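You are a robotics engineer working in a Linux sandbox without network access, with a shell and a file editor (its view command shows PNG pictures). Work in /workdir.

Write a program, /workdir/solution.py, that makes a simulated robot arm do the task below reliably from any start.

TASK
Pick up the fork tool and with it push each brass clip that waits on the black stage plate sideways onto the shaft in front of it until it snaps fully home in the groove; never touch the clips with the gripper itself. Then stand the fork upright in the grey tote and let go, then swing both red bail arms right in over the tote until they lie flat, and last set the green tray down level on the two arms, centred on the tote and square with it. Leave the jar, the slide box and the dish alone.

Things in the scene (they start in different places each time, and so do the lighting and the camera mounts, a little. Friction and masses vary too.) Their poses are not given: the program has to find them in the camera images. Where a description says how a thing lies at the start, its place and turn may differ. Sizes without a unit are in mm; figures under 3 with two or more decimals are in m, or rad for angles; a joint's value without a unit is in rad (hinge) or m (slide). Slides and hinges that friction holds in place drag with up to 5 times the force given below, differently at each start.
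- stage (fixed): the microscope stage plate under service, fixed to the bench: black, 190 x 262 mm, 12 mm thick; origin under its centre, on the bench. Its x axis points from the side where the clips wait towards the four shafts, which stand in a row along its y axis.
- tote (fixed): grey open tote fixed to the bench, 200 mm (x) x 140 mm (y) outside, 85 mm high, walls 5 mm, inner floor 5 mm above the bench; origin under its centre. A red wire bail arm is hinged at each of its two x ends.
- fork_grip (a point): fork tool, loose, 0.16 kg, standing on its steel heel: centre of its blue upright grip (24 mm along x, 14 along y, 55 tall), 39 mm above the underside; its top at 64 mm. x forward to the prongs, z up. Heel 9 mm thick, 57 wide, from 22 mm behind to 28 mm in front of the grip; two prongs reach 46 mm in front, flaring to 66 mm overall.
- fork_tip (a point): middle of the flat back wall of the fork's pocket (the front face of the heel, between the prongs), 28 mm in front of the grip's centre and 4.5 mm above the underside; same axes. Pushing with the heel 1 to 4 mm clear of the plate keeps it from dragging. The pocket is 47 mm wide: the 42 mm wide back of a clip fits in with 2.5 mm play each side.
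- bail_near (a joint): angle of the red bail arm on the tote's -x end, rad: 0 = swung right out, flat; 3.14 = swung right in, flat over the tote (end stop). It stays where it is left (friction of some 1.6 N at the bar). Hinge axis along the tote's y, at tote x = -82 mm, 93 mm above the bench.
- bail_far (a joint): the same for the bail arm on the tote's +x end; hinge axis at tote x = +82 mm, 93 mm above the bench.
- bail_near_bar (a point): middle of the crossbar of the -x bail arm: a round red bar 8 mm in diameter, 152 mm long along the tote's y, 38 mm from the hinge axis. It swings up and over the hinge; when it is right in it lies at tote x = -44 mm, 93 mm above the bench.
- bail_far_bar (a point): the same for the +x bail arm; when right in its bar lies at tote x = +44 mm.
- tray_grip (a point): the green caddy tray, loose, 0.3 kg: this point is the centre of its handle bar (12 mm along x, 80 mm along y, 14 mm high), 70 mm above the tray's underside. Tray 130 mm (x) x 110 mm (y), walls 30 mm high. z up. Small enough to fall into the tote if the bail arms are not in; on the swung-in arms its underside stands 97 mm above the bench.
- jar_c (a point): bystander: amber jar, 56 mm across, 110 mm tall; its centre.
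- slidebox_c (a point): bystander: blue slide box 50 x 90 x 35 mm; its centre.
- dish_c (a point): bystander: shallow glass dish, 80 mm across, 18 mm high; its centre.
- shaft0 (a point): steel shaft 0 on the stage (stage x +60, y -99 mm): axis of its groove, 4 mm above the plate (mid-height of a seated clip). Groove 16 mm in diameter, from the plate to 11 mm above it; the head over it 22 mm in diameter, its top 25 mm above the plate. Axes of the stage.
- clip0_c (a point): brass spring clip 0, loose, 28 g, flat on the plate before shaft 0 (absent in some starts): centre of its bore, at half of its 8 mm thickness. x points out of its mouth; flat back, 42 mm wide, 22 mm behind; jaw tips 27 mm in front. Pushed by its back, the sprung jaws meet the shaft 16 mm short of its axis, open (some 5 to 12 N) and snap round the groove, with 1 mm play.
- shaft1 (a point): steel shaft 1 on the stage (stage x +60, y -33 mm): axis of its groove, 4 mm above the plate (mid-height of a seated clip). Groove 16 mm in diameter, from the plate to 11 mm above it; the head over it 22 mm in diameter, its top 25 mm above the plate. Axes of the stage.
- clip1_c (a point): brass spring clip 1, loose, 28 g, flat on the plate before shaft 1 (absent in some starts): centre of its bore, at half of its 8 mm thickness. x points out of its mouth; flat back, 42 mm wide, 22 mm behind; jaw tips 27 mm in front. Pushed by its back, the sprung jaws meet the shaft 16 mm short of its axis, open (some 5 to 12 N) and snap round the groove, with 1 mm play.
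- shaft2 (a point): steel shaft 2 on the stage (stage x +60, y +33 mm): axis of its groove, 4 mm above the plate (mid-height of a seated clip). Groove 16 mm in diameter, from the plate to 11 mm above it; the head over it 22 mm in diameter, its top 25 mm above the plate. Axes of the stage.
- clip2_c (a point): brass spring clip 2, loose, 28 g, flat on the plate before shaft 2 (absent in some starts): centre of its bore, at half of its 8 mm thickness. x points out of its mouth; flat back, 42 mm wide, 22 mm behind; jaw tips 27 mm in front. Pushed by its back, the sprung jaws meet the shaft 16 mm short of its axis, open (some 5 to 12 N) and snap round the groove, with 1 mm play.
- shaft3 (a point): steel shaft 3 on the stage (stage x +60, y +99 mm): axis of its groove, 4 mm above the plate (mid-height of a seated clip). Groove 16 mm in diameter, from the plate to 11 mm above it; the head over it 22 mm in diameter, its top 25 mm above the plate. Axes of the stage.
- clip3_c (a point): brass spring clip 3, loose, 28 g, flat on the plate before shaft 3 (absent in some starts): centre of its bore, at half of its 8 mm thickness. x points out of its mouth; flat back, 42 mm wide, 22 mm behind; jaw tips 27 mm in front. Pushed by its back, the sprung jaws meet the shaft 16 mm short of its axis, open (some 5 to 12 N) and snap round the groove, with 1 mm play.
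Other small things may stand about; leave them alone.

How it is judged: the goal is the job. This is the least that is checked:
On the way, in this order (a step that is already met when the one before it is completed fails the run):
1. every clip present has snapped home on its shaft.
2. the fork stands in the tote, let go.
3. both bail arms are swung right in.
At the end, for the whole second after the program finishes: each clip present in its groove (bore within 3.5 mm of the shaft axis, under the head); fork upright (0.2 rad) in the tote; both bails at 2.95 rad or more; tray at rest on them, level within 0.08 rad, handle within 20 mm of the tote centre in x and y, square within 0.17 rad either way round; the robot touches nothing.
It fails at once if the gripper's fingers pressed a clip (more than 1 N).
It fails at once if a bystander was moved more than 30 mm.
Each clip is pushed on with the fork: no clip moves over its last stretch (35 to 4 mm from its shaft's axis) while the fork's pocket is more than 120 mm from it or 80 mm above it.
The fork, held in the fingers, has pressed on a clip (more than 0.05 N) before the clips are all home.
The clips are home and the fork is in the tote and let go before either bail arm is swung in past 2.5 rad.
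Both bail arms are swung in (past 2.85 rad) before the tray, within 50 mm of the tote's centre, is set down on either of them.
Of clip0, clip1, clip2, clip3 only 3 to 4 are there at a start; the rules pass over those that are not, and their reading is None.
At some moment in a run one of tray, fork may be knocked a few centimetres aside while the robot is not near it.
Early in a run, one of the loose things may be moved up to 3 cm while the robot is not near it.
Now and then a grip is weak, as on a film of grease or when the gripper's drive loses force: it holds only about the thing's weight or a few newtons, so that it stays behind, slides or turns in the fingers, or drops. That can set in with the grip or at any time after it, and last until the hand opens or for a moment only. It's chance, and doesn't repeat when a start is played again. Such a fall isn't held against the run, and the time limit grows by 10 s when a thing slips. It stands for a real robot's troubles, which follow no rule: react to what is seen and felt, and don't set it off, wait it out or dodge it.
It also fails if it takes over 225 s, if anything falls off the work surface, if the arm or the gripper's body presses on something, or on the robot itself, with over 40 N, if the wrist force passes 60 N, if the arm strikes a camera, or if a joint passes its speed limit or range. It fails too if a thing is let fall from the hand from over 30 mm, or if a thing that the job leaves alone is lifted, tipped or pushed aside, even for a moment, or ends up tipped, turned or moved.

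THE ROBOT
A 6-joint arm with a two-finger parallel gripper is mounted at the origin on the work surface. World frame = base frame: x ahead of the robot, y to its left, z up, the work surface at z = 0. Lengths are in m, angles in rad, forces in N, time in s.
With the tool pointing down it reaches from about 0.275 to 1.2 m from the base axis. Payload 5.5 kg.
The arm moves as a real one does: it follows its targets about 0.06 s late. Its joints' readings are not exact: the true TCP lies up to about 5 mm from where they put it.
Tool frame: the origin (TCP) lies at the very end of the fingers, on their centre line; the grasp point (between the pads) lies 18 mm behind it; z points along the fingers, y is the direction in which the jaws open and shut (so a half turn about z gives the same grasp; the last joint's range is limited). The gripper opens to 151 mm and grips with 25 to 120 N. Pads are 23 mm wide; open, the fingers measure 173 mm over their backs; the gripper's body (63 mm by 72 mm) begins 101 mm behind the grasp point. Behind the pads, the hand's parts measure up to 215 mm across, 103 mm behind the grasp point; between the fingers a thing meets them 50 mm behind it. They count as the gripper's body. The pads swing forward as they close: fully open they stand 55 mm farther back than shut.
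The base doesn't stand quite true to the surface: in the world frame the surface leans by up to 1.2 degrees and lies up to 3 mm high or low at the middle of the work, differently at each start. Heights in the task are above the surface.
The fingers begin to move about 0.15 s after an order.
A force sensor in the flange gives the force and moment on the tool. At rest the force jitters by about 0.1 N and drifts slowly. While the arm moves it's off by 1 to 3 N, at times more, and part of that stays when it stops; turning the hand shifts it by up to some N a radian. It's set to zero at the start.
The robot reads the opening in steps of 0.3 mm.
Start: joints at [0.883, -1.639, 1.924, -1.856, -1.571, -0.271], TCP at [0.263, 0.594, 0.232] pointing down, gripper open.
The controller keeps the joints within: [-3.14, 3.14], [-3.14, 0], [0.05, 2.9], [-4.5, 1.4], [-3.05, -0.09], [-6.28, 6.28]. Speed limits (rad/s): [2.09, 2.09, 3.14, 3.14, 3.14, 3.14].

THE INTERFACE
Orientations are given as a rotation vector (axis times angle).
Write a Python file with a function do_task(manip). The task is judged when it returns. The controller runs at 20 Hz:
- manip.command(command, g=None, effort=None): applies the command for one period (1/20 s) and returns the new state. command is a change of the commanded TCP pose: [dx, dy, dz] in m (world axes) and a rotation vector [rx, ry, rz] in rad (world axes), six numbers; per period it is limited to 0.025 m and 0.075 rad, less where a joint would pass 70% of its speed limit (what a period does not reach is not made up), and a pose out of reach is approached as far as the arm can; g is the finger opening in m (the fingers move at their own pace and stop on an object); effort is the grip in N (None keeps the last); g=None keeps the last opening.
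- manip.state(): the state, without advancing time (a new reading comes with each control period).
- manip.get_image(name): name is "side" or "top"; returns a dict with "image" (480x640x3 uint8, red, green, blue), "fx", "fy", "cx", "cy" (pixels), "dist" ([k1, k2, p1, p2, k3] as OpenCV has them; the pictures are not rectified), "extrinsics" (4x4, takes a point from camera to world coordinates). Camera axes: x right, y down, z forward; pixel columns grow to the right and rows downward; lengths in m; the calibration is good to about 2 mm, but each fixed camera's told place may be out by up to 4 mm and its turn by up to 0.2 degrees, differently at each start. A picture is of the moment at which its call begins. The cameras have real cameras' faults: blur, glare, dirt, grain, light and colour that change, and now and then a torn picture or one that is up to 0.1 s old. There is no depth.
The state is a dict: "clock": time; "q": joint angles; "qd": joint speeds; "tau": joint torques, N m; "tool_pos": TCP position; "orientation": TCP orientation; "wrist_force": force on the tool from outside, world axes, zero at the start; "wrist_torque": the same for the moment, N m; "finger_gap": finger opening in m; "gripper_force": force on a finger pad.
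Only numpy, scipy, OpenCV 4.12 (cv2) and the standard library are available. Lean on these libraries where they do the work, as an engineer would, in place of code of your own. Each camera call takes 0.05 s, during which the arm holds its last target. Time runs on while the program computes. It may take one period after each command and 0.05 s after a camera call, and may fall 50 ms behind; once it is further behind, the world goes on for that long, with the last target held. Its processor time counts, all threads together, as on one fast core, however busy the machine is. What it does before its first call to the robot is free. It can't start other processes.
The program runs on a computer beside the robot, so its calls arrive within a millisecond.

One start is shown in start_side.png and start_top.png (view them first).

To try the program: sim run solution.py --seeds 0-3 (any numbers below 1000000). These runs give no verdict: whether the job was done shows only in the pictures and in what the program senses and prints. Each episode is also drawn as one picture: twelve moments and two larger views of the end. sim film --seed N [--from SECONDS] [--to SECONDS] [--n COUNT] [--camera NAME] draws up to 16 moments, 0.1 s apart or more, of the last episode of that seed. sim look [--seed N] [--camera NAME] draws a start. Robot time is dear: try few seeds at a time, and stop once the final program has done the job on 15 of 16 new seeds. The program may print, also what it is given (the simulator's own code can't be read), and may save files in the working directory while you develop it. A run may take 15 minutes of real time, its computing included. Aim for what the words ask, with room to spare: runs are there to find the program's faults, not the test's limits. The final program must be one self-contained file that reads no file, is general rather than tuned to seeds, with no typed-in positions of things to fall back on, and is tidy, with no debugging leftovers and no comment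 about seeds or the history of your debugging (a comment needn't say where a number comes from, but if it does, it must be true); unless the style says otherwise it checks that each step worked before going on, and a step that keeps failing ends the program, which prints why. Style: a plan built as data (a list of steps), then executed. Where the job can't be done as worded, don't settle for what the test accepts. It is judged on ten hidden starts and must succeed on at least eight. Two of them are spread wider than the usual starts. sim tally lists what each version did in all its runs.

View /workdir/start_side.png

View /workdir/start_top.png

```bash
cd /workdir; ls -la; sim --help; sim run --help; sim film --help; sim look --help; nproc; python3 -V
```

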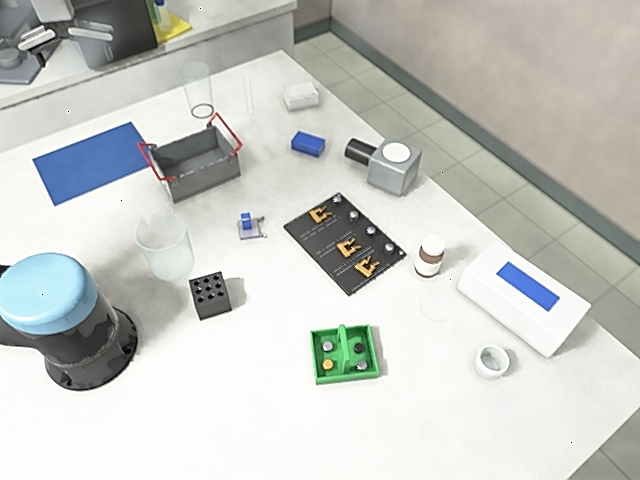

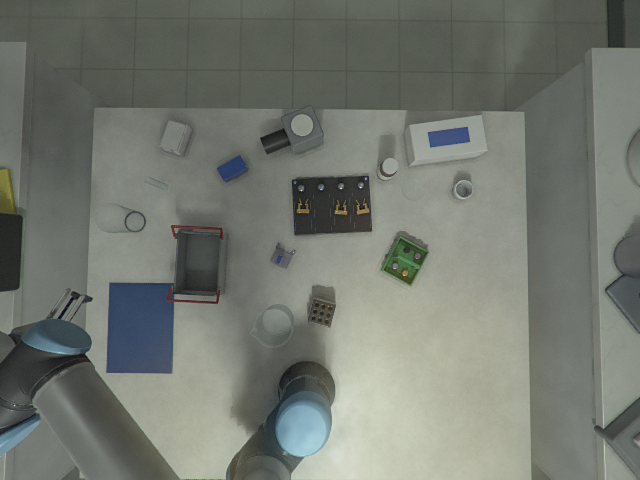

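```text
total 736
drwxr-xr-x  3 agent agent   4096 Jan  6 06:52 .
drwxr-xr-x 23 root  root    4096 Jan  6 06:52 ..
drwxr-xr-x  2 agent agent   4096 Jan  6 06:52 pics
-rw-r--r--  1 agent agent 330789 Jan  1  1970 start_side.png
-rw-r--r--  1 agent agent 407353 Jan  1  1970 start_top.png
usage: sim [-h] {run,look,film,tally} ...

positional arguments:
  {run,look,film,tally}

options:
  -h, --help            show this help message and exit
usage: sim run [-h] [--seeds SEEDS] [--film] program

positional arguments:
  program

options:
  -h, --help     show this help message and exit
  --seeds SEEDS
  --film
usage: sim film [-h] [--seed SEED] [--from START] [--to STOP] [--n N]
                [--camera CAMERA]

options:
  -h, --help       show this help message and exit
  --seed SEED
  --from START
  --to STOP
  --n N
  --camera CAMERA
usage: sim look [-h] [--seed SEED] [--camera CAMERA]

options:
  -h, --help       show this help message and exit
  --seed SEED
  --camera CAMERA
4
Python 3.13.15
```

```bash
cd /workdir; mkdir -p data; cat > grab.py <<'E'
import numpy as np, pickle, time, os
def do_task(manip):
    s=manip.state(); print(s)
    out={'state':s,'side':[],'top':[]}
    for i in range(6):
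        for c in ('side','top'):
            out[c].append(manip.get_image(c))
    for c in ('side','top'):
        print({k:v for k,v in out[c][0].items() if k!='image'})
    print([a for a in dir(manip) if not a.startswith('_')], os.getcwd())
    pickle.dump(out,open('/workdir/data/g_%d.pkl'%time.time_ns(),'wb'))
E
time sim run grab.py --seeds 0-1; ls data pics; sim tally
```

```text
seed 0: ran (1.9 s)
  peaks (forces smoothed over 0.04 s; joint_speed as a share of its limit): {'wrist_N': 0.07, 'joint_speed': 0.0}
  printed:
    {'clock': 0.0, 'q': array([ 0.88299887, -1.63870041,  1.92420221, -1.85629974, -1.57080182,
           -0.27100279]), 'qd': array([ 0.00090459, -0.00085151, -0.00239046, -0.0009907 , -0.00215758,
            0.00020042]), 'tau': array([-1.02401467e-02, -4.07245925e+01, -4.71393793e+01, -4.53325119e+00,
           -4.89186087e-02,  1.01244711e-02]), 'tool_pos': array([0.26315557, 0.59436357, 0.23200962]), 'orientation': array([2.63297268e+00, 1.71377636e+00, 5.01422038e-06]), 'wrist_force': array([0., 0., 0.]), 'wrist_torque': array([-5.54962279e-05, -7.80849656e-04,  4.72344078e-04]), 'gripper_force': 0.0, 'finger_gap': 0.150688}
    {'fx': 493.37, 'fy': 493.37, 'cx': 316.42, 'cy': 217.2, 'dist': array([0., 0., 0., 0., 0.]), 'extrinsics': array([[ 8.18912493e-01, -4.36460531e-01,  3.72672153e-01,
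             1.10387387e-01],
           [-5.73917556e-01, -6.21662628e-01,  5.33061174e-01,
            -6.76562786e-01],
           [-9.83812790e-04, -6.50413547e-01, -7.59579654e-01,
             9.86734620e-01],
           [ 0.00000000e+00,  0.00000000e+00,  0.00000000e+00,
             1.00000000e+00]])}
    {'fx': 366.73, 'fy': 366.79, 'cx': 320.78, 'cy': 231.74, 'dist': array([-3.283e-02,  3.659e-02, -2.300e-04,  3.000e-05, -1.260e-02]), 'extrinsics': array([[-0.00593565, -0.99766905,  0.06797962,  0.46755617],
           [-0.9999439 ,  0.00651808,  0.00834919, -0.06125693],
           [-0.00877283, -0.06792625, -0.99765177,  1.23381071],
           [ 0.        ,  0.        ,  0.        ,  1.        ]])}
    ['PlanningError', 'command', 'get_image', 'state'] /workdir
seed 1: ran (1.9 s)
  peaks (forces smoothed over 0.04 s; joint_speed as a share of its limit): {'wrist_N': 0.05, 'joint_speed': 0.0}
  printed:
    {'clock': 0.0, 'q': array([ 0.88300018, -1.63869906,  1.92420024, -1.85630125, -1.57080135,
           -0.27099935]), 'qd': array([-0.00013599,  0.00068941, -0.00281506,  0.00087131,  0.00183862,
            0.00168727]), 'tau': array([-8.67403691e-01, -3.91061520e+01, -4.74282431e+01, -4.59115708e+00,
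           -3.57059743e-02,  2.36818042e-02]), 'tool_pos': array([0.26315578, 0.5943654 , 0.23201027]), 'orientation': array([2.63297542e+00, 1.71377415e+00, 7.97485182e-06]), 'wrist_force': array([0., 0., 0.]), 'wrist_torque': array([0.00905049, 0.00603331, 0.00341032]), 'gripper_force': 0.0, 'finger_gap': 0.150688}
    {'fx': 493.37, 'fy': 493.37, 'cx': 316.42, 'cy': 217.2, 'dist': array([0., 0., 0., 0., 0.]), 'extrinsics': array([[ 0.80301065, -0.47882099,  0.35483005,  0.12627059],
           [-0.59520201, -0.6142324 ,  0.51812462, -0.64989802],
           [-0.03014083, -0.62725515, -0.77823037,  1.01261804],
           [ 0.        ,  0.        ,  0.        ,  1.        ]])}
    {'fx': 366.73, 'fy': 366.79, 'cx': 320.78, 'cy': 231.74, 'dist': array([-3.283e-02,  3.659e-02, -2.300e-04,  3.000e-05, -1.260e-02]), 'extrinsics': array([[-2.02180777e-02, -9.97900909e-01,  6.15223904e-02,
             4.72882178e-01],
           [-9.99795465e-01,  2.01485526e-02, -1.75031205e-03,
            -3.63280408e-02],
           [ 5.07050869e-04, -6.15451949e-02, -9.98104169e-01,
             1.25504918e+00],
           [ 0.00000000e+00,  0.00000000e+00,  0.00000000e+00,
             1.00000000e+00]])}
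    ['PlanningError', 'command', 'get_image', 'state'] /workdir
2 run
data:
g_1799218365378808311.pkl
g_1799218366424006669.pkl

pics:
version 1, grab.py: 2 runs, on seeds 0-1; peak wrist force 0 N, highest fall 0 mm, largest shift of a thing to be left alone 0 mm
The program as it stands hasn't run.

real	0m17.706s
user	0m0.039s
sys	0m0.008s
```

```bash
cd /workdir; sed -i '/print/d' grab.py; sed -i 's/s=manip.state().*/s=manip.state()/' grab.py; cat > grab.py <<'E'
import numpy as np, pickle, time, os
def do_task(manip):
    out={'state':manip.state(),'side':[],'top':[]}
    for i in range(6):
        for c in ('side','top'):
            out[c].append(manip.get_image(c))
    n='g_%d.pkl'%time.time_ns()
    print(n)
    pickle.dump(out,open('/workdir/data/'+n,'wb'))
E
time sim run grab.py --seeds 2-15 > o.txt; python3 - <<'E'
import re,os,pickle,glob,numpy as np
t=open('o.txt').read()
for s,n in re.findall(r'seed (\d+):.*?(g_\d+\.pkl)',t,re.S): os.rename('data/'+n,'data/s%s.pkl'%s)
for f in glob.glob('data/g_*'):
    d=pickle.load(open(f,'rb')); os.rename(f,'data/s%d.pkl'%(0 if abs(d['top'][0]['extrinsics'][2,3]-1.2338)<1e-3 else 1))
import cv2
for c in ('top','side'):
  for k in range(2):
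    ims=[pickle.load(open('data/s%d.pkl'%s,'rb'))[c][0]['image'][:,:,::-1] for s in range(8*k,8*k+8)]
    ims.append(ims[0]*0)
    cv2.imwrite(f'm_{c}{k}.png',np.vstack([np.hstack(ims[3*i:3*i+3]) for i in range(3)]))
E
ls data pics; python3 -c "import matplotlib"; sim look --seed 0 --camera foo
```

```text
data:
s0.pkl
s1.pkl
s10.pkl
s11.pkl
s12.pkl
s13.pkl
s14.pkl
s15.pkl
s2.pkl
s3.pkl
s4.pkl
s5.pkl
s6.pkl
s7.pkl
s8.pkl
s9.pkl

pics:

real	1m4.979s
user	0m0.028s
sys	0m0.008s
Traceback (most recent call last):
  File "<string>", line 1, in <module>
    import matplotlib
ModuleNotFoundError: No module named 'matplotlib'
refused: cameras: side, top
```

View /workdir/m_top0.png

View /workdir/m_side0.png

View /workdir/m_top1.png

View /workdir/m_side1.png

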